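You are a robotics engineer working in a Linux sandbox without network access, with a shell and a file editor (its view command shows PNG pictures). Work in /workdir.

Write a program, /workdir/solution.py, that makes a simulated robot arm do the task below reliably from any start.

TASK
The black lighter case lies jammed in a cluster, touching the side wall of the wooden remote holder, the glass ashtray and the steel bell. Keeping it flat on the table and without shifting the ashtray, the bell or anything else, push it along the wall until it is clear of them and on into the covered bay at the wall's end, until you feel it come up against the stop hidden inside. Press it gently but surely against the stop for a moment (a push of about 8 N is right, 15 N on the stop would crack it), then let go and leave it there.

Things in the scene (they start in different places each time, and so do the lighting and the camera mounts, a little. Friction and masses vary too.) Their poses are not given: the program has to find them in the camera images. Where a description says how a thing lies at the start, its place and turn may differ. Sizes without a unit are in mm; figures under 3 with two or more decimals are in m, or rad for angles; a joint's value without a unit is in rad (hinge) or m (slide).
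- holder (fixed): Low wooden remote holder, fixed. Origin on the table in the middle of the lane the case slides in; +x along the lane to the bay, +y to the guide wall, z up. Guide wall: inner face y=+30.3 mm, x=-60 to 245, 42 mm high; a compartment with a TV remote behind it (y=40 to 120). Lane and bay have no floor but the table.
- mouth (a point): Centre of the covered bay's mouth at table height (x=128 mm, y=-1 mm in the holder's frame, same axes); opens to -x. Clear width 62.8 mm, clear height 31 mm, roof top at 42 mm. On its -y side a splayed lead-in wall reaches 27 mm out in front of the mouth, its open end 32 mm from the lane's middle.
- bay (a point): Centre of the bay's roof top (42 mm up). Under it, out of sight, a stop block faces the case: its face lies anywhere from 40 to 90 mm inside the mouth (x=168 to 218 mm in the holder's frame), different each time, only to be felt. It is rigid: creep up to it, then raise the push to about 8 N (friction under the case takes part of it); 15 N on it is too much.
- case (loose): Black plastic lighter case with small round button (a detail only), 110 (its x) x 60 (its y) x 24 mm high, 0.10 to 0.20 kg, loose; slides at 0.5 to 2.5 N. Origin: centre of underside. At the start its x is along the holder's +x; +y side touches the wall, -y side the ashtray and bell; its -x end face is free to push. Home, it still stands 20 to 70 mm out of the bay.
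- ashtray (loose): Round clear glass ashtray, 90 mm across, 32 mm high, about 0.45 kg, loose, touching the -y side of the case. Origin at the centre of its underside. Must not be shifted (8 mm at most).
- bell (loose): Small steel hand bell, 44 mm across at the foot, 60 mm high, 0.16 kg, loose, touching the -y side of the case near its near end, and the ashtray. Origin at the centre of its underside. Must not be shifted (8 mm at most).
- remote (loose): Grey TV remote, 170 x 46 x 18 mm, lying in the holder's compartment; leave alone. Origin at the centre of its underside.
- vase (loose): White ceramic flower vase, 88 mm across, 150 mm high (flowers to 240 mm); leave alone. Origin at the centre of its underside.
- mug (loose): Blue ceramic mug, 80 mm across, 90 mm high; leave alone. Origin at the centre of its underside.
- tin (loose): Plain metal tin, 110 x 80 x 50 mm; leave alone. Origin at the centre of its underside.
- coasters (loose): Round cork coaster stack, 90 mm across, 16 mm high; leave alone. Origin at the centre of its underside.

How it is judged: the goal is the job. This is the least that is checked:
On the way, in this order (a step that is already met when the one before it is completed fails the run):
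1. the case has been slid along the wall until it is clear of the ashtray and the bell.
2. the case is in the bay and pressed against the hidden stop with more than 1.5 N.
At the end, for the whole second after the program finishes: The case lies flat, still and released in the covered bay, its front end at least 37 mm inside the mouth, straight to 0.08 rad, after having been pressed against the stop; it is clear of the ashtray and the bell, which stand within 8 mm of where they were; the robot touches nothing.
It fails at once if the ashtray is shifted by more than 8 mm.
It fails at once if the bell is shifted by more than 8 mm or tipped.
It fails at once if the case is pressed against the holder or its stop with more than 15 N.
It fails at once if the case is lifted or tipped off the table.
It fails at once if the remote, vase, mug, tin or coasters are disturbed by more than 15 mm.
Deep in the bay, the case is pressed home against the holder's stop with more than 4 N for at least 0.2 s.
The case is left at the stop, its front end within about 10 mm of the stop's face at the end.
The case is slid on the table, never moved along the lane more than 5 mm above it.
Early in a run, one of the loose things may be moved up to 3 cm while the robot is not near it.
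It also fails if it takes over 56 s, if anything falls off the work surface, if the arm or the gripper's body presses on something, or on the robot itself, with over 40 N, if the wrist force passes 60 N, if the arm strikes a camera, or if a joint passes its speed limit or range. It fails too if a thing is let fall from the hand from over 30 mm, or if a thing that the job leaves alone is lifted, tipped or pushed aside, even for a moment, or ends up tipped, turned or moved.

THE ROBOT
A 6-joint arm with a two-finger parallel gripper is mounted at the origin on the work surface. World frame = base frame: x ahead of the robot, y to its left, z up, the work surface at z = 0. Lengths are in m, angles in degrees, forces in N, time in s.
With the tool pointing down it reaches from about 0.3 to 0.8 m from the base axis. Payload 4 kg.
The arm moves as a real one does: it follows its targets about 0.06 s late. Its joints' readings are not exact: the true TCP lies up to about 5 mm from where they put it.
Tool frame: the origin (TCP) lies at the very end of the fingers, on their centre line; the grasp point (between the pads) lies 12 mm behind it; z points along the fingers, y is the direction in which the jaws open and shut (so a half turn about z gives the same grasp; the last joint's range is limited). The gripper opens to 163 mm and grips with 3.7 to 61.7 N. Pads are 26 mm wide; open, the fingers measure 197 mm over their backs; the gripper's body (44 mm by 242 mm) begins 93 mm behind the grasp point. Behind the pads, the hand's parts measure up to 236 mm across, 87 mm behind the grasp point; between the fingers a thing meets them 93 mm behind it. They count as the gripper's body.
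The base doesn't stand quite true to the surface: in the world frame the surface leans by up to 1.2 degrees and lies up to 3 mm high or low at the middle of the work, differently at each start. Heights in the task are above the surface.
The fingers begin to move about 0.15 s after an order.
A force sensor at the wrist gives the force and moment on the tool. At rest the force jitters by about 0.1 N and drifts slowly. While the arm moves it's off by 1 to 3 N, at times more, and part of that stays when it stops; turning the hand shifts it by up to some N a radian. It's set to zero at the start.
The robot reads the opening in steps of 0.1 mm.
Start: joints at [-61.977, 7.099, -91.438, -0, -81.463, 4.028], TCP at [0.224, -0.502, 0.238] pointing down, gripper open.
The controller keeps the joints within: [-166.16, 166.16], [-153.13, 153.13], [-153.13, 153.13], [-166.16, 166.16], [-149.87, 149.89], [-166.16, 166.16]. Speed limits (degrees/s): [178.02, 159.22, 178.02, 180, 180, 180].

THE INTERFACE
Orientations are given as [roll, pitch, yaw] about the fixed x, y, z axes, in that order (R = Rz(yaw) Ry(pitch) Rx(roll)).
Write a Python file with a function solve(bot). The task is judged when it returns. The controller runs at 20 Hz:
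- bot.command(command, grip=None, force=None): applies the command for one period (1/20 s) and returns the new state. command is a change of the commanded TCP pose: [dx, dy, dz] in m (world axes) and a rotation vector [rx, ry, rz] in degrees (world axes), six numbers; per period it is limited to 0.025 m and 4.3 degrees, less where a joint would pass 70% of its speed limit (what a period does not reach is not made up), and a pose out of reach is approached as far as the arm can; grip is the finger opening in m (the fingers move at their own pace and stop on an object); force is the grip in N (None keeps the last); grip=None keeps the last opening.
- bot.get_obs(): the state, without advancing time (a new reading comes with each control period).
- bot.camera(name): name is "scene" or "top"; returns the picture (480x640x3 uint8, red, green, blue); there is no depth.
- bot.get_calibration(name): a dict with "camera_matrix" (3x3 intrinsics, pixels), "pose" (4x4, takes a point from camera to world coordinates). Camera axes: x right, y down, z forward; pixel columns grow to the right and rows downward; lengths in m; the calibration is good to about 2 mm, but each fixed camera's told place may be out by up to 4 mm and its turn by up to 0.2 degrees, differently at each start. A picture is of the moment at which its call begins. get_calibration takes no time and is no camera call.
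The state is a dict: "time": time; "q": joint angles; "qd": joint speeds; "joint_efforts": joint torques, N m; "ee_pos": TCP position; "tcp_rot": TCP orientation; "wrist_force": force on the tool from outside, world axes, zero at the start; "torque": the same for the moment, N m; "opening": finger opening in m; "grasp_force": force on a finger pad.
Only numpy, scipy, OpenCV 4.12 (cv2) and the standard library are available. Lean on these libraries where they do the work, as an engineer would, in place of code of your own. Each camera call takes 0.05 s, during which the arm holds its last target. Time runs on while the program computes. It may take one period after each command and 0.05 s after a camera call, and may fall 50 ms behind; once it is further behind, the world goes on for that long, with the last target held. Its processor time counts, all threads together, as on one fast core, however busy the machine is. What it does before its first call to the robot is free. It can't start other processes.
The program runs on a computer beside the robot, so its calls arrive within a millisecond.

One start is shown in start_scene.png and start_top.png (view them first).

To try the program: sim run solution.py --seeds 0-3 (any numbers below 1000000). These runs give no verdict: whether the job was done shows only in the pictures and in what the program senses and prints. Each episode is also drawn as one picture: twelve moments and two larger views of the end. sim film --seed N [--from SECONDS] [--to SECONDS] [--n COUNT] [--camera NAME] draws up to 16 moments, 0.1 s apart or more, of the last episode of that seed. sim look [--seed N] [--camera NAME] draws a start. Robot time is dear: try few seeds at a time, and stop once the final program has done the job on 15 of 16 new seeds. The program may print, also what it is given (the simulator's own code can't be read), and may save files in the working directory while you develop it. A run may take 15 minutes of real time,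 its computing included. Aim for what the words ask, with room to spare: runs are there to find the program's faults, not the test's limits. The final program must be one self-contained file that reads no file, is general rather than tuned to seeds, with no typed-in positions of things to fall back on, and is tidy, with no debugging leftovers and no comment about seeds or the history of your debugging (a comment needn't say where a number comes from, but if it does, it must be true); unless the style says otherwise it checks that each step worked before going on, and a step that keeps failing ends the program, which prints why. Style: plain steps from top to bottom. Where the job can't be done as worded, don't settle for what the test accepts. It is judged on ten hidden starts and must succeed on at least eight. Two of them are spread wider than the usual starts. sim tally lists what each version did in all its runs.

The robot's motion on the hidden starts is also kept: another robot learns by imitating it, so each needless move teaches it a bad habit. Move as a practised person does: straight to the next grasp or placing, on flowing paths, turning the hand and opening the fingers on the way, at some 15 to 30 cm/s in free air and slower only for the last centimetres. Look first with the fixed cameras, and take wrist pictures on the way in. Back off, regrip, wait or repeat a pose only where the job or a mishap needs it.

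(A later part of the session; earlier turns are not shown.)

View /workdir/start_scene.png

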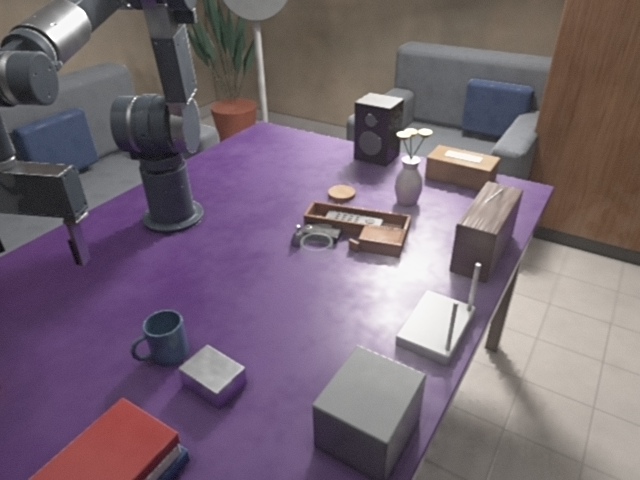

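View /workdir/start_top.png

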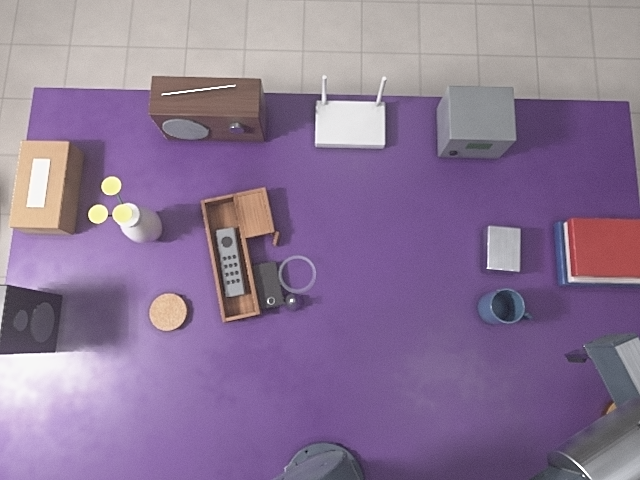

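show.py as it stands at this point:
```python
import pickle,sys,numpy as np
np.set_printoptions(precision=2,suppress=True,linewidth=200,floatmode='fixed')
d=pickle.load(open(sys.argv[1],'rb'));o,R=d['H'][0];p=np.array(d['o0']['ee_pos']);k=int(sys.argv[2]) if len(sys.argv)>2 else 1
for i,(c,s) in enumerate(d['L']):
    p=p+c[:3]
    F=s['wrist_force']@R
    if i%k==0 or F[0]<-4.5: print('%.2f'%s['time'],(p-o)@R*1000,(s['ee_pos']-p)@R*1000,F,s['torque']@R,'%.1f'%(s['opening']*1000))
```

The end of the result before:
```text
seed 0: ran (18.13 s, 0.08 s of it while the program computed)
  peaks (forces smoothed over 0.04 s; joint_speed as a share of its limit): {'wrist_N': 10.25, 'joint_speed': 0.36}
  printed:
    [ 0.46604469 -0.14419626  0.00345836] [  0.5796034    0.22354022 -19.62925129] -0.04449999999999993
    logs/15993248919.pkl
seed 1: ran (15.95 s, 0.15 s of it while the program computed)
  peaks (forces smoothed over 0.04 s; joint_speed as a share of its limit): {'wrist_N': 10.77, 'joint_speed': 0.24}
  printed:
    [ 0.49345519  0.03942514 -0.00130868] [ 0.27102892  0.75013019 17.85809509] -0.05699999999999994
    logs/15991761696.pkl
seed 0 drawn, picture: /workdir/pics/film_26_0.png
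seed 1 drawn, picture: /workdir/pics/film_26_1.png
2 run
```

```bash
cd /workdir; python3 show.py logs/15993248919.pkl 2 | cut -c1-110; echo; python3 show.py logs/15991761696.pkl 3| cut -c1-110|awk 'NR<200'
```

View /workdir/pics/film_26_0.png

```text
0.23 [-109.12 -414.76  238.18] [-0.10 -1.35 -0.11] [-0.21 -0.10 -0.43] [0.00 0.01 0.01] 163.3
0.33 [-108.77 -409.52  238.79] [-0.12 -5.53  0.54] [-0.57 -0.63  0.36] [-0.07  0.01 -0.00] 163.3
0.43 [-107.98 -397.94  240.13] [-0.10 -9.61  0.02] [-0.03 -1.33  0.65] [-0.05  0.01 -0.00] 151.2
0.53 [-106.79 -380.49  242.07] [ -0.39 -12.59  -0.68] [-0.64  0.18 -2.40] [-0.05  0.00 -0.00] 132.3
0.63 [-105.20 -357.22  244.47] [ -0.67 -15.84  -0.76] [-1.17  0.44 -1.06] [-0.05 -0.00 -0.00] 112.7
0.73 [-103.33 -329.86  246.96] [ -0.81 -17.73  -0.48] [-1.02 -2.02 -0.13] [-0.02 -0.01 -0.01] 93.1
0.83 [-101.44 -302.31  249.00] [ -0.90 -17.26   0.33] [-1.32 -1.64  0.23] [ 0.01  0.00 -0.00] 73.4
0.93 [ -99.55 -274.73  250.42] [ -0.81 -17.15   1.22] [ 0.36 -0.69 -1.94] [-0.01 -0.00 -0.01] 53.7
1.03 [ -97.66 -247.11  251.03] [ -0.71 -17.30   1.86] [0.63 1.22 1.43] [ 0.00 -0.01 -0.00] 34.0
1.13 [ -95.76 -219.50  250.62] [ -0.68 -17.48   2.48] [ 1.24  1.25 -0.29] [-0.00 -0.01  0.00] 14.3
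1.23 [ -93.85 -191.94  248.87] [ -0.62 -17.66   3.36] [ 0.74  0.71 -0.17] [-0.01 -0.02 -0.01] 2.0
1.43 [ -91.95 -164.54  245.40] [ -0.14 -18.20   4.87] [ 2.17 -3.54 -0.00] [-0.20 -0.04 -0.00] 0.5
1.53 [ -90.07 -137.53  239.71] [ -1.16 -19.09   5.16] [-0.29  0.52 -0.69] [-0.02 -0.02 -0.01] 0.5
1.63 [ -88.22 -111.26  231.20] [ -1.48 -17.25   6.94] [1.55 0.26 2.01] [ 0.00 -0.04 -0.01] 0.5
1.73 [-86.46 -86.39 219.24] [ -0.95 -16.08   9.84] [2.33 1.64 0.48] [ 0.01 -0.06 -0.00] 0.5
1.93 [-84.83 -63.78 203.40] [  0.31 -15.18  13.35] [ 3.15 -1.48  2.33] [-0.17 -0.07 -0.00] 0.5
2.03 [-83.41 -44.40 183.74] [  2.06 -14.23  17.70] [3.30 1.15 1.21] [-0.01 -0.07 -0.00] 0.5
2.13 [-82.23 -28.85 160.90] [  1.01 -10.62  17.92] [0.87 0.18 1.30] [ 0.03 -0.05 -0.01] 0.5
2.33 [-81.31 -17.16 135.86] [ 2.08 -8.50 18.94] [2.18 0.73 2.74] [-0.09 -0.11 -0.00] 0.5
2.43 [-80.63  -8.96 109.72] [ 5.08 -6.65 22.79] [ 2.85  0.50 -0.83] [-0.01 -0.09  0.01] 0.5
2.53 [-80.20  -4.25  87.16] [ 2.02 -4.19 16.49] [-1.17 -1.47 -0.32] [ 0.01 -0.03 -0.00] 0.5
2.63 [-79.95  -1.74  69.36] [ 0.62 -3.18 11.71] [ 1.83 -0.48 -0.72] [ 0.00 -0.06  0.00] 0.5
2.73 [-79.79  -0.39  55.42] [ 1.12 -2.68  9.70] [ 2.44  0.80 -1.94] [-0.02 -0.07 -0.01] 0.5
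2.83 [-79.69   0.33  44.57] [ 1.71 -2.34  8.43] [ 2.00  0.46 -0.14] [-0.03 -0.06 -0.00] 0.5
2.93 [-79.63   0.70  36.11] [ 1.67 -1.73  6.85] [ 2.03  0.27 -0.04] [-0.01 -0.07  0.01] 0.5
3.03 [-79.58   0.90  29.53] [ 1.14 -1.21  5.24] [ 2.60 -0.81  0.89] [-0.01 -0.07  0.01] 0.5
3.13 [-79.55   0.98  24.30] [ 0.84 -0.81  4.18] [ 1.72 -0.43 -0.28] [-0.02 -0.07 -0.00] 0.5
3.23 [-79.53   1.02  19.35] [ 0.89 -0.55  4.11] [ 2.41 -0.68 -0.34] [-0.02 -0.07  0.00] 0.5
3.33 [-79.51   1.02  14.48] [ 0.95 -0.38  4.09] [ 2.32 -0.62 -0.41] [-0.01 -0.07 -0.00] 0.5
3.43 [-79.50   1.00  12.01] [ 0.31 -0.40  2.06] [ 1.68 -0.36  0.26] [-0.02 -0.05  0.01] 0.5
3.53 [-79.50   1.00  12.01] [-0.24 -0.47  0.11] [ 1.81 -0.00 -0.54] [-0.01 -0.05 -0.00] 0.5
3.63 [-79.50   1.00  12.01] [-0.22 -0.46  0.11] [ 1.63 -0.35 -0.33] [-0.01 -0.06  0.01] 0.5
3.73 [-79.50   1.00  12.01] [-0.22 -0.44  0.11] [ 1.81 -0.17 -0.16] [-0.01 -0.06  0.00] 0.5
3.93 [-78.73   1.00  12.00] [-0.99 -0.44  0.12] [ 1.71 -0.29 -0.40] [-0.02 -0.06  0.00] 0.5
4.03 [-76.50   1.02  11.98] [-3.00 -0.44  0.17] [ 1.05 -0.23  0.18] [-0.02 -0.03  0.00] 0.5
4.13 [-72.78   1.06  11.95] [-3.61 -0.03  0.71] [ 2.30 -1.96 -0.03] [-0.02 -0.04  0.00] 0.5
4.23 [-67.88   1.10  11.90] [-2.89  0.72  1.11] [ 2.22 -1.09  0.41] [-0.02 -0.07 -0.00] 0.5
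4.33 [-62.89   1.15  11.86] [-2.35  1.04  0.82] [ 1.02 -0.36 -0.10] [-0.01 -0.01  0.00] 0.5
4.43 [-57.90   1.19  11.81] [-2.39  0.63  0.42] [ 0.79 -0.35  0.37] [-0.03  0.04 -0.00] 0.5
4.53 [-52.91   1.24  11.77] [-2.29  0.20  0.45] [ 1.40  0.64 -0.50] [ 0.03  0.05 -0.00] 0.5
4.63 [-47.92   1.28  11.72] [-1.99 -0.03  0.64] [ 1.69  0.37 -0.50] [ 0.05  0.07 -0.00] 0.5
4.73 [-42.93   1.33  11.68] [-1.60 -0.14  0.77] [ 2.04 -0.28  0.31] [0.05 0.04 0.00] 0.5
4.83 [-37.94   1.37  11.63] [-1.82 -0.24  0.83] [ 1.39 -0.08 -0.41] [0.06 0.06 0.00] 0.5
4.93 [-32.96   1.42  11.59] [-1.99 -0.29  0.84] [1.50 1.04 0.56] [0.07 0.07 0.01] 0.5
5.03 [-27.97   1.46  11.54] [-2.08 -0.31  0.85] [ 1.57 -0.02  0.04] [0.08 0.06 0.01] 0.5
5.13 [-22.98   1.51  11.50] [-2.14 -0.32  0.86] [ 0.41 -0.61 -0.71] [0.07 0.05 0.01] 0.5
5.23 [-17.99   1.55  11.45] [-2.21 -0.33  0.84] [ 1.82 -0.49  0.29] [0.07 0.05 0.00] 0.5
5.33 [-13.00   1.60  11.41] [-2.24 -0.33  0.84] [ 1.35  0.02 -0.16] [0.07 0.06 0.00] 0.5
5.43 [-8.01  1.64 11.36] [-2.26 -0.33  0.84] [ 1.24 -0.03  0.12] [0.05 0.05 0.00] 0.5
5.53 [-3.02  1.69 11.32] [-2.27 -0.33  0.84] [ 1.63 -0.16  0.65] [ 0.06  0.05 -0.00] 0.5
5.63 [ 1.96  1.73 11.27] [-2.28 -0.32  0.84] [ 0.47 -0.07  0.41] [0.01 0.05 0.00] 0.5
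5.73 [ 6.95  1.78 11.23] [-2.28 -0.35  0.85] [ 2.26 -0.60  1.60] [-0.04  0.04 -0.01] 0.5
5.83 [11.94  1.82 11.18] [-2.28 -0.34  0.85] [ 1.80 -0.77  0.31] [-0.03  0.04 -0.01] 0.5
5.93 [16.93  1.87 11.13] [-2.30 -0.33  0.84] [2.05 0.17 1.16] [-0.04  0.03 -0.01] 0.5
6.03 [21.92  1.91 11.09] [-2.30 -0.32  0.83] [ 1.49 -0.28  0.77] [-0.03  0.04 -0.01] 0.5
6.13 [26.42  1.95 11.05] [-1.87 -0.30  0.82] [ 0.98 -0.79  0.52] [-0.04  0.03 -0.01] 0.5
6.23 [29.45  1.98 11.02] [-0.83 -0.28  0.71] [ 1.24 -1.02  0.58] [-0.04  0.01 -0.01] 0.5
6.33 [31.00  2.00 11.01] [-0.12 -0.29  0.57] [ 1.33 -0.66  0.83] [-0.04  0.02 -0.00] 0.5
6.43 [31.80  2.00 11.01] [-0.11 -0.29  0.62] [ 1.37 -0.49 -0.06] [-0.03  0.01 -0.00] 0.5
6.53 [32.60  2.00 11.01] [-0.38 -0.28  0.82] [ 1.32 -0.80 -0.07] [-0.03  0.01 -0.01] 0.5
6.63 [33.40  2.00 11.01] [-0.22 -0.25  1.00] [ 1.35 -0.32 -0.22] [-0.03  0.01 -0.00] 0.5
6.73 [34.20  2.00 11.01] [-0.07 -0.24  0.97] [ 1.54 -0.42  0.24] [-0.03  0.02 -0.00] 0.5
6.83 [35.00  2.00 11.01] [-0.08 -0.25  0.89] [ 1.14 -0.43  0.65] [-0.04  0.04 -0.00] 0.5
6.93 [35.80  2.00 11.01] [-0.07 -0.26  0.85] [ 1.23 -0.22  0.86] [-0.04  0.04 -0.01] 0.5
7.03 [36.60  2.00 11.01] [-0.09 -0.26  0.83] [ 1.65 -0.79  0.53] [-0.04  0.04 -0.00] 0.5
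7.13 [37.40  2.00 11.01] [-0.09 -0.25  0.83] [ 0.90 -0.35  0.82] [-0.04  0.04 -0.00] 0.5
7.23 [38.20  2.00 11.01] [-0.08 -0.26  0.82] [1.24 0.10 0.40] [-0.03  0.04  0.00] 0.5
7.33 [39.00  2.00 11.01] [-0.09 -0.25  0.81] [ 1.46 -0.47  0.38] [-0.04  0.04 -0.01] 0.5
7.43 [39.80  2.00 11.01] [-0.09 -0.25  0.81] [ 1.32 -0.32  0.47] [-0.04  0.03 -0.00] 0.5
7.53 [40.60  2.00 11.01] [-0.09 -0.25  0.80] [ 1.49 -0.11  0.45] [-0.03  0.03 -0.01] 0.5
7.63 [41.40  2.00 11.01] [-0.09 -0.25  0.80] [ 1.42 -0.32  0.41] [-0.03  0.04 -0.00] 0.5
7.73 [42.20  2.00 11.01] [-0.09 -0.25  0.80] [1.27 0.07 0.51] [-0.03  0.03 -0.01] 0.5
7.83 [43.00  2.00 11.01] [-0.09 -0.25  0.80] [ 1.36 -0.17  0.60] [-0.03  0.03 -0.01] 0.5
7.93 [43.80  2.00 11.01] [-0.09 -0.25  0.80] [1.40 0.20 0.54] [-0.03  0.03 -0.00] 0.5
8.03 [44.60  2.00 11.01] [-0.10 -0.25  0.80] [ 1.38 -0.66  0.29] [-0.04  0.03 -0.00] 0.5
8.13 [45.40  2.00 11.01] [-0.09 -0.24  0.80] [ 1.47 -0.45  0.19] [-0.04  0.03 -0.00] 0.5
8.23 [46.20  2.00 11.01] [-0.10 -0.25  0.79] [ 1.38 -0.32  0.87] [-0.04  0.03 -0.01] 0.5
8.33 [47.00  2.00 11.01] [-0.09 -0.24  0.80] [ 1.66 -1.05  0.74] [-0.04  0.03 -0.01] 0.5
8.43 [47.80  2.00 11.01] [-0.09 -0.24  0.79] [ 1.11 -0.87  0.58] [-0.04  0.03 -0.01] 0.5
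8.53 [48.60  2.00 11.01] [-0.09 -0.24  0.79] [ 1.29 -0.13  0.27] [-0.04  0.03 -0.00] 0.5
8.63 [49.40  2.00 11.01] [-0.08 -0.24  0.80] [ 1.66 -0.85 -0.16] [-0.04  0.03 -0.01] 0.5
8.73 [50.20  2.00 11.01] [-0.09 -0.24  0.80] [ 1.77 -0.21  0.62] [-0.03  0.03 -0.00] 0.5
8.83 [51.00  2.00 11.01] [-0.10 -0.24  0.79] [ 1.27 -0.38  0.09] [-0.04  0.03 -0.00] 0.5
8.93 [51.80  2.00 11.01] [-0.10 -0.24  0.79] [ 0.82 -0.59  0.38] [-0.04  0.04  0.00] 0.5
9.03 [52.60  2.00 11.01] [-0.09 -0.23  0.80] [ 1.45 -0.84  0.82] [-0.05  0.03 -0.01] 0.5
9.13 [53.40  2.00 11.01] [-0.09 -0.23  0.79] [ 1.43 -0.60  0.41] [-0.04  0.03 -0.01] 0.5
9.23 [54.20  2.00 11.01] [-0.09 -0.23  0.79] [ 1.23 -0.48  0.17] [-0.04  0.02 -0.01] 0.5
9.33 [55.00  2.00 11.01] [-0.10 -0.22  0.79] [ 1.60 -0.31  0.12] [-0.03  0.03 -0.00] 0.5
9.43 [55.80  2.00 11.01] [-0.09 -0.23  0.79] [ 1.47 -0.37  0.37] [-0.04  0.03 -0.01] 0.5
9.53 [56.60  2.00 11.01] [-0.10 -0.23  0.79] [ 1.80 -0.42 -0.16] [-0.03  0.01 -0.01] 0.5
9.63 [57.40  2.00 11.01] [-0.09 -0.26  0.80] [ 1.89 -0.37  0.16] [-0.03  0.02 -0.01] 0.5
9.73 [58.20  2.00 11.01] [-0.07 -0.36  0.80] [ 1.52 -0.57 -0.12] [-0.03  0.02 -0.01] 0.5
9.83 [59.00  2.00 11.01] [-0.08 -0.35  0.80] [ 1.55 -0.53  0.28] [-0.03  0.02 -0.00] 0.5
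9.93 [59.80  2.00 11.01] [-0.07 -0.35  0.80] [ 1.14 -0.43 -0.07] [-0.03  0.02 -0.01] 0.5
10.03 [60.60  2.00 11.01] [-0.07 -0.35  0.81] [ 1.41 -0.07 -0.48] [-0.03  0.02 -0.00] 0.5
10.13 [61.40  2.00 11.01] [-0.07 -0.35  0.80] [ 1.78 -0.16 -0.42] [-0.02  0.01 -0.00] 0.5
10.23 [62.20  2.00 11.01] [-0.07 -0.35  0.81] [ 1.13 -0.32 -0.07] [-0.03  0.01 -0.00] 0.5
10.33 [63.00  2.00 11.01] [-0.07 -0.35  0.81] [ 1.80 -0.40 -0.32] [-0.03  0.01 -0.00] 0.5
10.43 [63.80  2.00 11.01] [-0.07 -0.35  0.81] [ 1.72 -0.34 -0.16] [-0.03  0.01 -0.01] 0.5
10.53 [64.60  2.00 11.01] [-0.07 -0.35  0.81] [ 1.68 -0.32 -0.10] [-0.03  0.02 -0.00] 0.5
10.63 [65.40  2.00 11.01] [-0.07 -0.34  0.82] [ 1.98 -0.68  0.06] [-0.03  0.00 -0.01] 0.5
10.73 [66.20  2.00 11.01] [-0.07 -0.34  0.82] [ 1.74 -0.57 -0.23] [-0.03  0.01 -0.00] 0.5
10.83 [67.00  2.00 11.01] [-0.07 -0.34  0.81] [ 1.42 -0.65 -0.16] [-0.02  0.01 -0.00] 0.5
10.93 [67.80  2.00 11.01] [-0.06 -0.34  0.82] [ 1.75 -0.61 -0.43] [-0.02  0.01 -0.00] 0.5
11.03 [68.60  2.00 11.01] [-0.07 -0.34  0.81] [ 1.71 -0.62 -0.21] [-0.02  0.01 -0.00] 0.5
11.13 [69.40  2.00 11.01] [-0.07 -0.34  0.81] [ 1.58 -0.83 -0.35] [-0.03  0.01 -0.00] 0.5
11.23 [70.20  2.00 11.01] [-0.07 -0.33  0.81] [ 1.28 -0.10 -0.39] [-0.03  0.02 -0.00] 0.5
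11.33 [71.00  2.00 11.01] [-0.06 -0.34  0.82] [ 1.15 -0.69 -0.48] [-0.03  0.02 -0.00] 0.5
11.43 [71.80  2.00 11.01] [-0.07 -0.33  0.81] [ 1.55 -0.37 -0.72] [-0.02  0.01 -0.01] 0.5
11.53 [72.60  2.00 11.01] [-0.07 -0.33  0.81] [ 1.40 -0.62 -0.24] [-0.02  0.01 -0.00] 0.5
11.63 [73.40  2.00 11.01] [-0.07 -0.33  0.81] [ 1.43 -0.66  0.27] [-0.03  0.01 -0.01] 0.5
11.73 [74.20  2.00 11.01] [-0.07 -0.33  0.81] [ 2.15 -0.45 -0.20] [-0.03  0.00 -0.01] 0.5
11.83 [75.00  2.00 11.01] [-0.07 -0.32  0.81] [ 1.51 -0.57 -0.45] [-0.02  0.01 -0.00] 0.5
11.93 [75.80  2.00 11.01] [-0.07 -0.33  0.81] [ 2.29 -0.39 -0.28] [-0.02  0.00 -0.00] 0.5
12.03 [76.60  2.00 11.01] [-0.07 -0.32  0.82] [ 1.80 -0.80 -0.70] [-0.02  0.00 -0.01] 0.5
12.13 [77.40  2.00 11.01] [-0.08 -0.32  0.81] [ 1.67 -0.45 -0.65] [-0.03  0.01 -0.01] 0.5
12.23 [78.20  2.00 11.01] [-0.08 -0.32  0.80] [ 1.53 -0.18 -0.25] [-0.02  0.01 -0.00] 0.5
12.33 [79.00  2.00 11.01] [-0.07 -0.32  0.82] [1.50 0.04 0.03] [-0.02  0.01 -0.01] 0.5
12.43 [79.80  2.00 11.01] [-0.08 -0.32  0.81] [ 1.15 -0.23 -0.20] [-0.03 -0.00 -0.00] 0.5
12.53 [80.60  2.00 11.01] [-0.08 -0.32  0.81] [ 1.40  0.28 -0.06] [-0.02  0.01 -0.01] 0.5
12.63 [81.40  2.00 11.01] [-0.53 -0.34  0.75] [-1.40  0.37  2.46] [ 0.07  0.53 -0.03] 0.5
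12.73 [81.40  2.00 11.01] [-0.43 -0.34  0.73] [-4.37  0.31  5.16] [ 0.06  1.13 -0.05] 0.5
12.83 [81.40  2.00 11.01] [-0.42 -0.34  0.73] [-3.89  0.32  4.80] [ 0.05  1.08 -0.05] 0.5
12.93 [81.40  2.00 11.01] [-0.42 -0.35  0.73] [-4.12  0.42  4.63] [ 0.05  1.08 -0.05] 0.5
13.03 [81.40  2.00 11.01] [-0.42 -0.35  0.73] [-3.93  0.39  4.72] [ 0.05  1.08 -0.05] 0.5
13.13 [81.49  2.00 11.01] [-0.52 -0.35  0.72] [-4.07  0.32  4.90] [ 0.03  1.08 -0.05] 0.5
13.23 [81.58  2.00 11.01] [-0.60 -0.34  0.73] [-3.93  0.35  4.65] [ 0.04  1.09 -0.05] 0.5
13.33 [81.67  2.00 11.01] [-0.70 -0.35  0.73] [-4.04  0.29  4.57] [ 0.03  1.08 -0.05] 0.5
13.43 [81.75  2.00 11.01] [-0.77 -0.35  0.74] [-4.47  0.33  4.14] [ 0.05  1.14 -0.05] 0.5
13.48 [81.79  2.00 11.01] [-0.80 -0.34  0.73] [-4.78  0.42  4.84] [ 0.04  1.20 -0.06] 0.5
13.53 [81.82  2.00 11.01] [-0.82 -0.34  0.74] [-4.82  0.43  4.98] [ 0.04  1.25 -0.06] 0.5
13.58 [81.84  2.00 11.01] [-0.85 -0.34  0.73] [-4.91  0.42  5.16] [ 0.04  1.25 -0.06] 0.5
13.63 [81.87  2.00 11.01] [-0.87 -0.34  0.73] [-5.08  0.35  5.38] [ 0.04  1.29 -0.06] 0.5
13.68 [81.89  2.00 11.01] [-0.89 -0.34  0.74] [-5.08  0.49  5.38] [ 0.04  1.30 -0.06] 0.5
13.73 [81.91  2.00 11.01] [-0.91 -0.34  0.74] [-5.13  0.41  5.54] [ 0.03  1.32 -0.06] 0.5
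13.78 [81.93  2.00 11.01] [-0.93 -0.34  0.73] [-5.38  0.46  5.54] [ 0.04  1.34 -0.06] 0.5
13.83 [81.95  2.00 11.01] [-0.94 -0.34  0.73] [-5.60  0.16  5.50] [ 0.03  1.35 -0.06] 0.5
13.88 [81.96  2.00 11.01] [-0.95 -0.34  0.74] [-5.34  0.29  5.40] [ 0.04  1.37 -0.06] 0.5
13.93 [81.98  2.00 11.01] [-0.97 -0.34  0.74] [-5.53  0.54  5.86] [ 0.03  1.38 -0.06] 0.5
13.98 [81.99  2.00 11.01] [-0.98 -0.34  0.74] [-5.56  0.32  5.87] [ 0.03  1.39 -0.07] 0.5
14.03 [82.00  2.00 11.01] [-1.00 -0.34  0.73] [-5.76  0.41  5.88] [ 0.03  1.40 -0.06] 0.5
14.08 [82.01  2.00 11.01] [-0.99 -0.34  0.74] [-5.73  0.30  5.93] [ 0.04  1.41 -0.06] 0.5
14.13 [82.02  2.00 11.01] [-1.01 -0.34  0.73] [-5.65  0.38  5.85] [ 0.03  1.41 -0.07] 0.5
14.18 [82.03  2.00 11.01] [-1.02 -0.34  0.73] [-5.70  0.33  5.96] [ 0.03  1.42 -0.07] 0.5
14.23 [82.04  2.00 11.01] [-1.03 -0.34  0.73] [-5.79  0.23  6.11] [ 0.03  1.44 -0.07] 0.5
14.28 [82.05  2.00 11.01] [-1.03 -0.34  0.73] [-5.95  0.35  5.89] [ 0.04  1.43 -0.06] 0.5
14.33 [82.06  2.00 11.01] [-1.03 -0.34  0.73] [-6.08  0.37  6.17] [ 0.03  1.48 -0.06] 0.5
14.38 [82.06  2.00 11.01] [-1.03 -0.33  0.73] [-6.26  0.26  6.15] [ 0.04  1.51 -0.07] 0.5
14.43 [82.06  2.00 11.01] [-1.03 -0.34  0.73] [-6.08  0.09  6.02] [ 0.04  1.51 -0.07] 0.5
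14.48 [82.06  2.00 11.01] [-1.04 -0.34  0.73] [-6.28  0.33  6.29] [ 0.03  1.51 -0.07] 0.5
14.53 [82.06  2.00 11.01] [-1.02 -0.34  0.73] [-6.01  0.41  6.47] [ 0.03  1.51 -0.07] 0.5
14.58 [82.06  2.00 11.01] [-1.03 -0.34  0.73] [-6.21  0.54  6.14] [ 0.04  1.51 -0.07] 0.5
14.63 [82.06  2.00 11.01] [-1.03 -0.34  0.73] [-6.21  0.11  6.30] [ 0.03  1.51 -0.07] 0.5
14.68 [82.06  2.00 11.01] [-1.04 -0.34  0.73] [-6.36  0.38  6.25] [ 0.04  1.51 -0.07] 0.5
14.73 [82.06  2.00 11.01] [-1.02 -0.34  0.74] [-6.12  0.37  6.38] [ 0.03  1.52 -0.07] 0.5
14.78 [82.06  2.00 11.01] [-1.03 -0.34  0.73] [-6.34  0.31  6.36] [ 0.04  1.51 -0.07] 0.5
14.83 [82.06  2.00 11.01] [-1.02 -0.34  0.74] [-6.41  0.20  6.29] [ 0.03  1.51 -0.07] 0.5
14.88 [82.05  2.00 11.01] [-1.03 -0.33  0.73] [-6.37  0.26  6.26] [ 0.04  1.51 -0.07] 0.5
14.93 [82.05  2.00 11.01] [-1.02 -0.34  0.73] [-6.21  0.30  6.28] [ 0.04  1.51 -0.07] 0.5
14.98 [82.05  2.00 11.01] [-1.02 -0.34  0.73] [-6.33  0.33  6.30] [ 0.03  1.51 -0.07] 0.5
15.03 [82.04  2.00 11.01] [-1.01 -0.34  0.74] [-6.14  0.24  6.37] [ 0.03  1.51 -0.07] 0.5
15.18 [81.04  2.00 11.01] [-0.02 -0.34  0.73] [-6.37  0.38  6.34] [ 0.04  1.51 -0.07] 0.5
15.23 [80.04  2.00 11.01] [ 0.98 -0.34  0.74] [-5.89  0.06  5.95] [ 0.04  1.50 -0.07] 0.5
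15.33 [78.04  2.00 11.01] [ 2.65 -0.41  0.80] [ 1.74  0.04 -0.29] [ 0.02 -0.04  0.00] 0.5
15.43 [76.04  2.00 11.01] [ 2.67 -0.73  0.69] [ 2.21 -0.36 -0.18] [-0.03 -0.07 -0.00] 0.5
15.53 [74.04  2.00 11.01] [ 1.81 -1.03  0.75] [ 1.74 -0.73 -0.20] [-0.02 -0.06  0.01] 0.5
15.63 [72.04  2.00 11.01] [ 1.68 -1.24  0.99] [ 2.48 -0.30 -0.03] [-0.02 -0.07  0.00] 0.5
15.73 [70.04  2.00 11.01] [ 1.73 -1.44  1.07] [2.67 0.18 0.26] [-0.01 -0.08  0.00] 0.5
15.83 [70.04  2.00 11.01] [ 0.12 -1.61  1.04] [ 1.72 -0.10 -0.05] [-0.03 -0.04  0.00] 0.5
15.93 [70.04  2.00 11.01] [ 0.16 -1.61  1.08] [ 1.99 -0.14  0.04] [-0.01 -0.06 -0.00] 0.5
16.03 [70.04  2.00 11.01] [ 0.15 -1.47  1.07] [ 2.03 -0.36  0.10] [-0.02 -0.06  0.00] 0.5
16.13 [70.04  2.00 11.01] [ 0.14 -1.08  1.07] [ 1.81 -0.33 -0.13] [-0.02 -0.06  0.00] 0.5
16.23 [70.04  2.00 11.01] [ 0.13 -0.78  1.07] [ 1.89 -0.24 -0.19] [-0.01 -0.06 -0.00] 0.5
16.33 [70.00  2.12 23.01] [-1.01 -0.86 -9.31] [ 2.69 -0.26 -1.15] [-0.01 -0.09 -0.01] 0.5
16.43 [69.95  2.24 35.01] [ -2.78  -0.94 -10.20] [ 0.89 -2.75 -0.44] [-0.03 -0.04  0.00] 0.5
16.53 [69.90  2.36 47.01] [ 0.06 -0.50 -6.17] [1.14 0.45 0.96] [-0.02 -0.08  0.00] 0.5
16.63 [69.86  2.48 59.00] [ 1.35 -0.25 -4.22] [2.36 0.15 0.01] [-0.01 -0.07  0.01] 0.5
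16.73 [69.81  2.60 71.00] [ 0.85 -0.28 -4.80] [1.68 0.83 0.27] [-0.02 -0.07  0.00] 0.5
16.83 [69.76  2.72 83.00] [ 0.28 -0.31 -5.67] [ 2.07  0.20 -0.01] [-0.02 -0.07  0.00] 0.5

0.30 [-425.18 -430.18  235.62] [-0.94 -1.24 -0.08] [-0.13 -0.03 -0.29] [ 0.00  0.00 -0.00] 163.3
0.45 [-418.87 -421.89  236.69] [-4.60 -6.38  0.53] [-1.00 -0.41  0.29] [-0.06  0.04 -0.01] 159.1
0.60 [-403.97 -402.34  239.13] [-7.04 -9.85 -0.80] [-0.17  0.12 -0.18] [-0.02  0.03 -0.00] 132.3
0.75 [-381.11 -372.35  242.62] [ -9.46 -13.27  -0.76] [ 0.57  0.19 -2.71] [-0.03  0.03 -0.01] 102.9
0.90 [-355.74 -339.07  246.03] [ -9.24 -12.85  -0.01] [ 0.05  0.63 -0.07] [ 0.01 -0.00  0.00] 73.4
1.05 [-330.34 -305.76  248.76] [ -8.86 -12.63   0.73] [-1.63  0.23  1.66] [ 0.01  0.01 -0.00] 43.9
1.20 [-304.89 -272.41  250.57] [ -8.95 -12.66   1.04] [ 0.02  0.04 -0.81] [-0.00 -0.00  0.00] 14.3
1.45 [-279.41 -239.05  251.13] [-5.46 -7.96  2.60] [-0.82 -1.33 -0.24] [-0.13  0.15 -0.00] 0.5
1.60 [-253.91 -205.71  250.01] [-10.53 -15.47   1.00] [-0.36  2.70 -2.17] [-0.01 -0.00  0.00] 0.5
1.75 [-228.47 -172.49  246.62] [ -9.97 -13.91   2.71] [-0.46  0.98 -0.72] [ 0.01 -0.00 -0.00] 0.5
2.00 [-203.23 -139.59  240.10] [-10.66 -14.15   4.86] [-1.45 -1.51 -0.13] [-0.16  0.12 -0.01] 0.5
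2.15 [-178.50 -107.46  229.30] [-10.77 -14.39   6.11] [ 1.25  2.14 -0.56] [ 0.01 -0.01 -0.00] 0.5
2.40 [-154.94  -76.99  212.72] [ -9.50 -14.31  10.31] [-1.14 -2.92  2.89] [-0.15  0.08 -0.01] 0.5
2.55 [-133.75  -49.77  188.92] [ -7.83 -13.65  14.06] [ 0.19  1.05 -0.86] [ 0.02 -0.01  0.00] 0.5
2.70 [-116.50  -27.88  157.67] [ -5.92 -10.80  15.98] [-0.17 -1.22  1.71] [ 0.02 -0.02 -0.00] 0.5
2.85 [-104.20  -12.59  120.66] [-3.63 -8.36 17.83] [ 0.89 -0.14  0.28] [ 0.03 -0.02 -0.00] 0.5
3.00 [-97.55  -4.62  86.88] [-2.19 -5.35 13.77] [-1.36  0.31 -0.81] [ 0.03 -0.02  0.00] 0.5
3.15 [-94.63  -1.33  62.89] [-1.89 -3.96  9.13] [0.39 0.16 0.35] [ 0.01 -0.01 -0.00] 0.5
3.30 [-93.31   0.04  46.31] [-0.89 -3.48  6.99] [-0.04  0.47 -0.76] [-0.00 -0.00 -0.00] 0.5
3.45 [-92.68   0.62  34.95] [-0.20 -2.15  5.16] [-0.07  0.40  0.51] [ 0.00 -0.02 -0.00] 0.5
3.60 [-92.35   0.86  26.91] [ 0.08 -1.25  4.01] [ 0.01 -0.05 -1.19] [-0.00 -0.01  0.01] 0.5
3.75 [-92.14   0.98  19.42] [ 0.43 -0.87  4.15] [ 1.25 -0.07 -0.11] [ 0.01 -0.01  0.01] 0.5
3.90 [-92.02   1.00  13.25] [ 0.19 -0.62  2.63] [-0.57  0.40 -0.46] [-0.01 -0.01  0.00] 0.5
4.05 [-92.01   0.99  12.00] [-0.64 -0.41 -0.02] [-0.21  0.42 -0.42] [ 0.00 -0.00 -0.00] 0.5
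4.20 [-92.01   0.99  12.00] [-0.62 -0.39 -0.01] [-0.07  0.13 -0.11] [-0.00 -0.02 -0.01] 0.5
4.45 [-91.24   1.00  12.00] [-1.32 -0.40  0.09] [-0.30  0.09 -0.19] [-0.01 -0.00 -0.00] 0.5
4.60 [-87.33   1.03  11.96] [-3.75 -0.18  0.46] [ 0.06 -0.32  0.37] [ 0.01  0.03 -0.01] 0.5
4.75 [-80.38   1.09  11.91] [-3.03 -0.48  1.23] [0.48 0.11 0.58] [-0.01 -0.00 -0.00] 0.5
4.90 [-72.90   1.15  11.85] [-2.53 -0.44  0.64] [-0.18  0.19  0.06] [-0.00 -0.01  0.00] 0.5
5.05 [-65.41   1.21  11.79] [-2.58 -0.46  0.46] [-1.51  0.17  0.03] [-0.01  0.11 -0.01] 0.5
5.20 [-57.93   1.27  11.72] [-2.12 -0.55  0.73] [-0.64  0.23 -0.24] [-0.00  0.08 -0.01] 0.5
5.35 [-50.44   1.33  11.66] [-2.03 -0.58  0.82] [-0.97 -0.75 -0.25] [-0.01  0.09 -0.01] 0.5
5.50 [-42.96   1.39  11.60] [-2.32 -0.56  0.83] [-0.84 -0.45  0.04] [-0.01  0.10 -0.01] 0.5
5.65 [-35.48   1.45  11.54] [-2.44 -0.54  0.85] [-0.08 -0.08 -0.72] [-0.01  0.10 -0.01] 0.5
5.80 [-27.99   1.51  11.48] [-2.51 -0.55  0.86] [-0.44 -0.05  0.04] [-0.01  0.11 -0.01] 0.5
5.95 [-20.51   1.58  11.42] [-2.54 -0.55  0.87] [-1.40  0.42 -0.02] [-0.02  0.12 -0.02] 0.5
6.10 [-13.02   1.64  11.36] [-2.56 -0.56  0.88] [-0.89  0.42  0.94] [-0.01  0.14 -0.02] 0.5
6.25 [-5.54  1.70 11.30] [-2.56 -0.57  0.88] [-0.67  0.73  1.65] [-0.03  0.14 -0.02] 0.5
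6.40 [ 1.95  1.76 11.24] [-2.57 -0.58  0.88] [-0.62  0.78  1.43] [-0.03  0.14 -0.02] 0.5
6.55 [ 9.43  1.82 11.18] [-2.58 -0.47  0.84] [-0.67  0.86  1.39] [-0.03  0.14 -0.01] 0.5
6.70 [16.92  1.88 11.12] [-2.58 -0.47  0.84] [-2.38 -1.05  1.46] [-0.03  0.15 -0.01] 0.5
6.85 [24.33  1.94 11.06] [-2.52 -0.48  0.84] [-0.77  0.50  0.41] [-0.02  0.15 -0.02] 0.5
7.00 [29.43  1.98 11.01] [-1.09 -0.50  0.73] [-0.73 -0.10  0.84] [-0.03  0.12 -0.01] 0.5
7.15 [31.39  1.99 11.00] [-0.28 -0.47  0.58] [-0.79  0.37  1.00] [-0.03  0.12 -0.01] 0.5
7.30 [32.59  1.99 11.00] [-0.64 -0.43  0.80] [-0.87 -0.33 -0.76] [-0.00  0.09 -0.01] 0.5
7.45 [33.79  1.99 11.00] [-0.42 -0.47  0.98] [-0.36 -0.03 -0.11] [-0.00  0.08 -0.01] 0.5
7.60 [34.99  1.99 11.00] [-0.37 -0.49  0.89] [-0.80  0.11  0.66] [-0.02  0.13 -0.01] 0.5
7.75 [36.19  1.99 11.00] [-0.34 -0.49  0.88] [-0.99 -0.53  1.20] [-0.02  0.14 -0.00] 0.5
7.90 [37.39  1.99 11.00] [-0.35 -0.48  0.86] [-0.89 -0.08  0.99] [-0.02  0.15 -0.02] 0.5
8.05 [38.59  1.99 11.00] [-0.34 -0.48  0.85] [-0.94  0.35  0.84] [-0.03  0.15 -0.01] 0.5
8.20 [39.79  1.99 11.00] [-0.35 -0.49  0.84] [-0.53  0.39  0.87] [-0.03  0.15 -0.01] 0.5
8.35 [40.99  1.99 11.00] [-0.36 -0.48  0.83] [-1.10 -0.01  1.12] [-0.03  0.15 -0.02] 0.5
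8.50 [42.19  1.99 11.00] [-0.35 -0.49  0.82] [-0.66 -0.04  0.97] [-0.02  0.15 -0.01] 0.5
8.65 [43.39  1.99 11.00] [-0.36 -0.48  0.82] [-1.06  0.19  0.92] [-0.02  0.15 -0.01] 0.5
8.80 [44.59  1.99 11.00] [-0.36 -0.49  0.82] [-0.93 -0.01  0.63] [-0.03  0.15 -0.01] 0.5
8.95 [45.79  1.99 11.00] [-0.35 -0.48  0.82] [-1.01  0.10  0.63] [-0.03  0.14 -0.01] 0.5
9.10 [46.99  1.99 11.00] [-0.37 -0.48  0.80] [-0.95 -0.16  0.64] [-0.02  0.14 -0.01] 0.5
9.25 [48.19  1.99 11.00] [-0.36 -0.49  0.81] [-0.36  0.04  0.80] [-0.02  0.14 -0.01] 0.5
9.40 [49.39  1.99 11.00] [-0.37 -0.49  0.80] [-0.85  0.17  0.21] [-0.02  0.13 -0.02] 0.5
9.55 [50.59  1.99 11.00] [-0.36 -0.49  0.81] [-0.43  0.25  0.63] [-0.02  0.12 -0.01] 0.5
9.70 [51.79  1.99 11.00] [-0.36 -0.49  0.81] [-0.50 -0.04  0.73] [-0.02  0.13 -0.01] 0.5
9.85 [52.99  1.99 11.00] [-0.37 -0.49  0.81] [-0.94  0.03  0.62] [-0.02  0.11 -0.01] 0.5
10.00 [54.19  1.99 11.00] [-0.37 -0.49  0.81] [-0.53  0.07  0.02] [-0.02  0.11 -0.01] 0.5
10.15 [55.39  1.99 11.00] [-0.37 -0.50  0.81] [-0.53 -0.13  0.55] [-0.01  0.11 -0.01] 0.5
10.30 [56.59  1.99 11.00] [-0.36 -0.49  0.81] [-0.22 -0.49  0.10] [-0.01  0.10 -0.00] 0.5
10.45 [57.79  1.99 11.00] [-0.77 -0.46  0.76] [-2.91 -0.00  2.57] [-0.07  0.58 -0.04] 0.5
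10.50 [57.79  1.99 11.00] [-0.71 -0.44  0.74] [-4.93  0.08  4.42] [-0.03  0.95 -0.06] 0.5
10.55 [57.79  1.99 11.00] [-0.69 -0.44  0.74] [-5.78  0.35  5.56] [ 0.00  1.14 -0.06] 0.5
10.60 [57.79  1.99 11.00] [-0.70 -0.44  0.72] [-5.78  0.26  5.57] [ 0.00  1.12 -0.05] 0.5
10.65 [57.79  1.99 11.00] [-0.70 -0.44  0.73] [-5.85  0.47  5.72] [ 0.00  1.12 -0.06] 0.5
10.70 [57.79  1.99 11.00] [-0.69 -0.45  0.73] [-5.83  0.39  5.69] [-0.01  1.13 -0.06] 0.5
10.75 [57.79  1.99 11.00] [-0.69 -0.45  0.73] [-5.70  0.52  5.64] [-0.00  1.12 -0.06] 0.5
10.80 [57.79  1.99 11.00] [-0.69 -0.45  0.73] [-5.98  0.38  5.51] [-0.01  1.11 -0.06] 0.5
10.85 [57.79  1.99 11.00] [-0.70 -0.45  0.73] [-5.91  0.49  5.51] [-0.00  1.12 -0.06] 0.5
10.90 [57.84  1.99 11.00] [-0.73 -0.44  0.73] [-5.80  0.35  5.63] [-0.00  1.12 -0.06] 0.5
10.95 [57.88  1.99 11.00] [-0.78 -0.45  0.73] [-5.78  0.49  5.57] [ 0.00  1.12 -0.06] 0.5
11.00 [57.93  1.99 11.00] [-0.83 -0.44  0.73] [-5.93  0.23  5.45] [ 0.00  1.12 -0.06] 0.5
11.05 [57.97  1.99 11.00] [-0.87 -0.45  0.73] [-5.82  0.52  5.49] [ 0.01  1.12 -0.06] 0.5
11.10 [58.02  1.99 11.00] [-0.92 -0.45  0.73] [-5.82  0.34  5.66] [ 0.01  1.12 -0.06] 0.5
11.15 [58.06  1.99 11.00] [-0.96 -0.45  0.73] [-5.87  0.44  5.30] [-0.00  1.12 -0.06] 0.5
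11.20 [58.10  1.99 11.00] [-1.00 -0.45  0.76] [-5.76  0.34  4.08] [ 0.01  1.14 -0.06] 0.5
11.25 [58.15  1.99 11.00] [-1.05 -0.44  0.75] [-6.06  0.45  4.68] [ 0.02  1.19 -0.06] 0.5
11.30 [58.19  1.99 11.00] [-1.09 -0.44  0.73] [-6.52  0.59  5.37] [ 0.03  1.23 -0.07] 0.5
11.35 [58.22  1.99 11.00] [-1.11 -0.44  0.74] [-6.45  0.59  5.32] [ 0.05  1.27 -0.06] 0.5
11.40 [58.25  1.99 11.00] [-1.14 -0.45  0.74] [-6.71  0.60  5.70] [ 0.05  1.31 -0.06] 0.5
11.45 [58.28  1.99 11.00] [-1.15 -0.45  0.75] [-6.83  0.59  5.76] [ 0.05  1.33 -0.07] 0.5
11.50 [58.30  1.99 11.00] [-1.18 -0.45  0.75] [-6.99  0.66  5.77] [ 0.06  1.36 -0.07] 0.5
11.55 [58.33  1.99 11.00] [-1.21 -0.45  0.74] [-6.92  0.70  6.00] [ 0.07  1.37 -0.07] 0.5
11.60 [58.35  1.99 11.00] [-1.23 -0.44  0.74] [-7.15  0.79  6.08] [ 0.07  1.38 -0.07] 0.5
11.65 [58.37  1.99 11.00] [-1.24 -0.45  0.74] [-7.18  0.68  6.05] [ 0.07  1.40 -0.07] 0.5
11.70 [58.38  1.99 11.00] [-1.26 -0.45  0.74] [-7.44  0.58  6.20] [ 0.07  1.42 -0.07] 0.5
11.75 [58.40  1.99 11.00] [-1.27 -0.45  0.75] [-7.25  0.85  6.28] [ 0.08  1.43 -0.06] 0.5
11.80 [58.41  1.99 11.00] [-1.29 -0.45  0.75] [-7.54  0.62  6.25] [ 0.07  1.45 -0.07] 0.5
11.85 [58.42  1.99 11.00] [-1.31 -0.45  0.74] [-7.52  0.63  6.43] [ 0.08  1.45 -0.07] 0.5
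11.90 [58.43  1.99 11.00] [-1.31 -0.45  0.74] [-7.58  0.90  6.44] [ 0.08  1.46 -0.07] 0.5
11.95 [58.44  1.99 11.00] [-1.32 -0.45  0.74] [-7.80  0.70  6.48] [ 0.09  1.47 -0.07] 0.5
12.00 [58.45  1.99 11.00] [-1.32 -0.45  0.75] [-7.60  0.41  6.29] [ 0.08  1.48 -0.07] 0.5
12.05 [58.46  1.99 11.00] [-1.33 -0.45  0.74] [-7.81  0.70  6.50] [ 0.08  1.48 -0.07] 0.5
12.10 [58.46  1.99 11.00] [-1.33 -0.45  0.75] [-7.72  0.83  6.38] [ 0.09  1.50 -0.07] 0.5
12.15 [58.47  1.99 11.00] [-1.34 -0.45  0.74] [-7.97  0.86  6.54] [ 0.09  1.52 -0.07] 0.5
12.20 [58.47  1.99 11.00] [-1.34 -0.45  0.74] [-7.92  0.91  6.54] [ 0.10  1.54 -0.07] 0.5
12.25 [58.48  1.99 11.00] [-1.34 -0.44  0.74] [-7.87  0.82  6.81] [ 0.09  1.55 -0.08] 0.5
12.30 [58.48  1.99 11.00] [-1.35 -0.45  0.74] [-8.01  1.05  6.91] [ 0.09  1.56 -0.08] 0.5
12.35 [58.48  1.99 11.00] [-1.35 -0.45  0.74] [-8.07  0.65  6.93] [ 0.10  1.56 -0.07] 0.5
12.40 [58.48  1.99 11.00] [-1.34 -0.45  0.74] [-8.16  0.67  6.95] [ 0.09  1.57 -0.08] 0.5
12.45 [58.48  1.99 11.00] [-1.34 -0.45  0.74] [-8.10  0.69  7.05] [ 0.10  1.58 -0.08] 0.5
12.50 [58.48  1.99 11.00] [-1.35 -0.45  0.73] [-8.02  0.91  6.79] [ 0.10  1.57 -0.07] 0.5
12.55 [58.48  1.99 11.00] [-1.34 -0.45  0.75] [-8.15  0.83  6.92] [ 0.10  1.57 -0.08] 0.5
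12.60 [58.48  1.99 11.00] [-1.34 -0.45  0.73] [-8.19  0.72  7.04] [ 0.10  1.57 -0.08] 0.5
12.65 [58.47  1.99 11.00] [-1.33 -0.45  0.74] [-8.09  0.91  7.04] [ 0.10  1.58 -0.07] 0.5
12.70 [58.47  1.99 11.00] [-1.34 -0.44  0.74] [-8.15  0.83  7.06] [ 0.10  1.57 -0.08] 0.5
12.75 [58.47  1.99 11.00] [-1.34 -0.45  0.74] [-8.26  0.78  6.85] [ 0.11  1.57 -0.07] 0.5
12.80 [58.47  1.99 11.00] [-1.34 -0.45  0.74] [-7.99  0.84  7.04] [ 0.10  1.57 -0.07] 0.5
12.85 [58.47  1.99 11.00] [-1.33 -0.45  0.74] [-7.96  0.94  7.09] [ 0.10  1.57 -0.08] 0.5
13.00 [57.47  1.99 11.00] [-0.33 -0.45  0.74] [-8.14  0.69  6.93] [ 0.10  1.56 -0.07] 0.5
13.05 [56.47  1.99 11.00] [ 0.67 -0.45  0.74] [-8.24  0.83  6.78] [ 0.10  1.56 -0.07] 0.5
13.10 [55.47  1.99 11.00] [ 1.57 -0.44  0.81] [-2.54  0.23  2.02] [ 0.00  0.51 -0.03] 0.5
13.25 [52.47  1.99 11.00] [ 2.51 -0.15  0.72] [0.99 0.47 0.25] [-0.00 -0.02  0.00] 0.5
13.40 [49.47  1.99 11.00] [1.54 0.40 0.83] [-0.06 -0.24 -0.04] [-0.01  0.01 -0.00] 0.5
13.55 [46.47  1.99 11.00] [1.64 0.79 1.04] [0.17 0.22 0.33] [ 0.00 -0.00  0.00] 0.5
13.70 [46.47  1.99 11.00] [0.02 0.67 1.05] [ 0.11  0.01 -0.38] [-0.01 -0.02  0.00] 0.5
13.85 [46.47  1.99 11.00] [-0.07  0.03  1.05] [ 0.30  0.21 -0.52] [ 0.00 -0.00  0.00] 0.5
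14.00 [46.47  1.99 11.00] [-0.12 -0.31  1.05] [ 0.21  0.13 -0.11] [ 0.00 -0.00  0.00] 0.5
14.15 [46.31  2.05 23.00] [-1.23 -0.32 -9.27] [ 1.37 -0.34 -0.77] [-0.00 -0.03 -0.00] 0.5
14.30 [46.08  2.14 41.00] [-1.74 -0.27 -8.22] [ 0.22 -0.11  0.13] [ 0.01 -0.01  0.01] 0.5
14.45 [45.84  2.22 59.00] [ 1.08 -0.64 -4.23] [-0.62  1.73 -0.25] [-0.00 -0.01 -0.00] 0.5
14.60 [45.60  2.31 77.00] [ 0.28 -0.53 -5.29] [ 0.80  0.48 -0.80] [-0.00 -0.00 -0.00] 0.5
```

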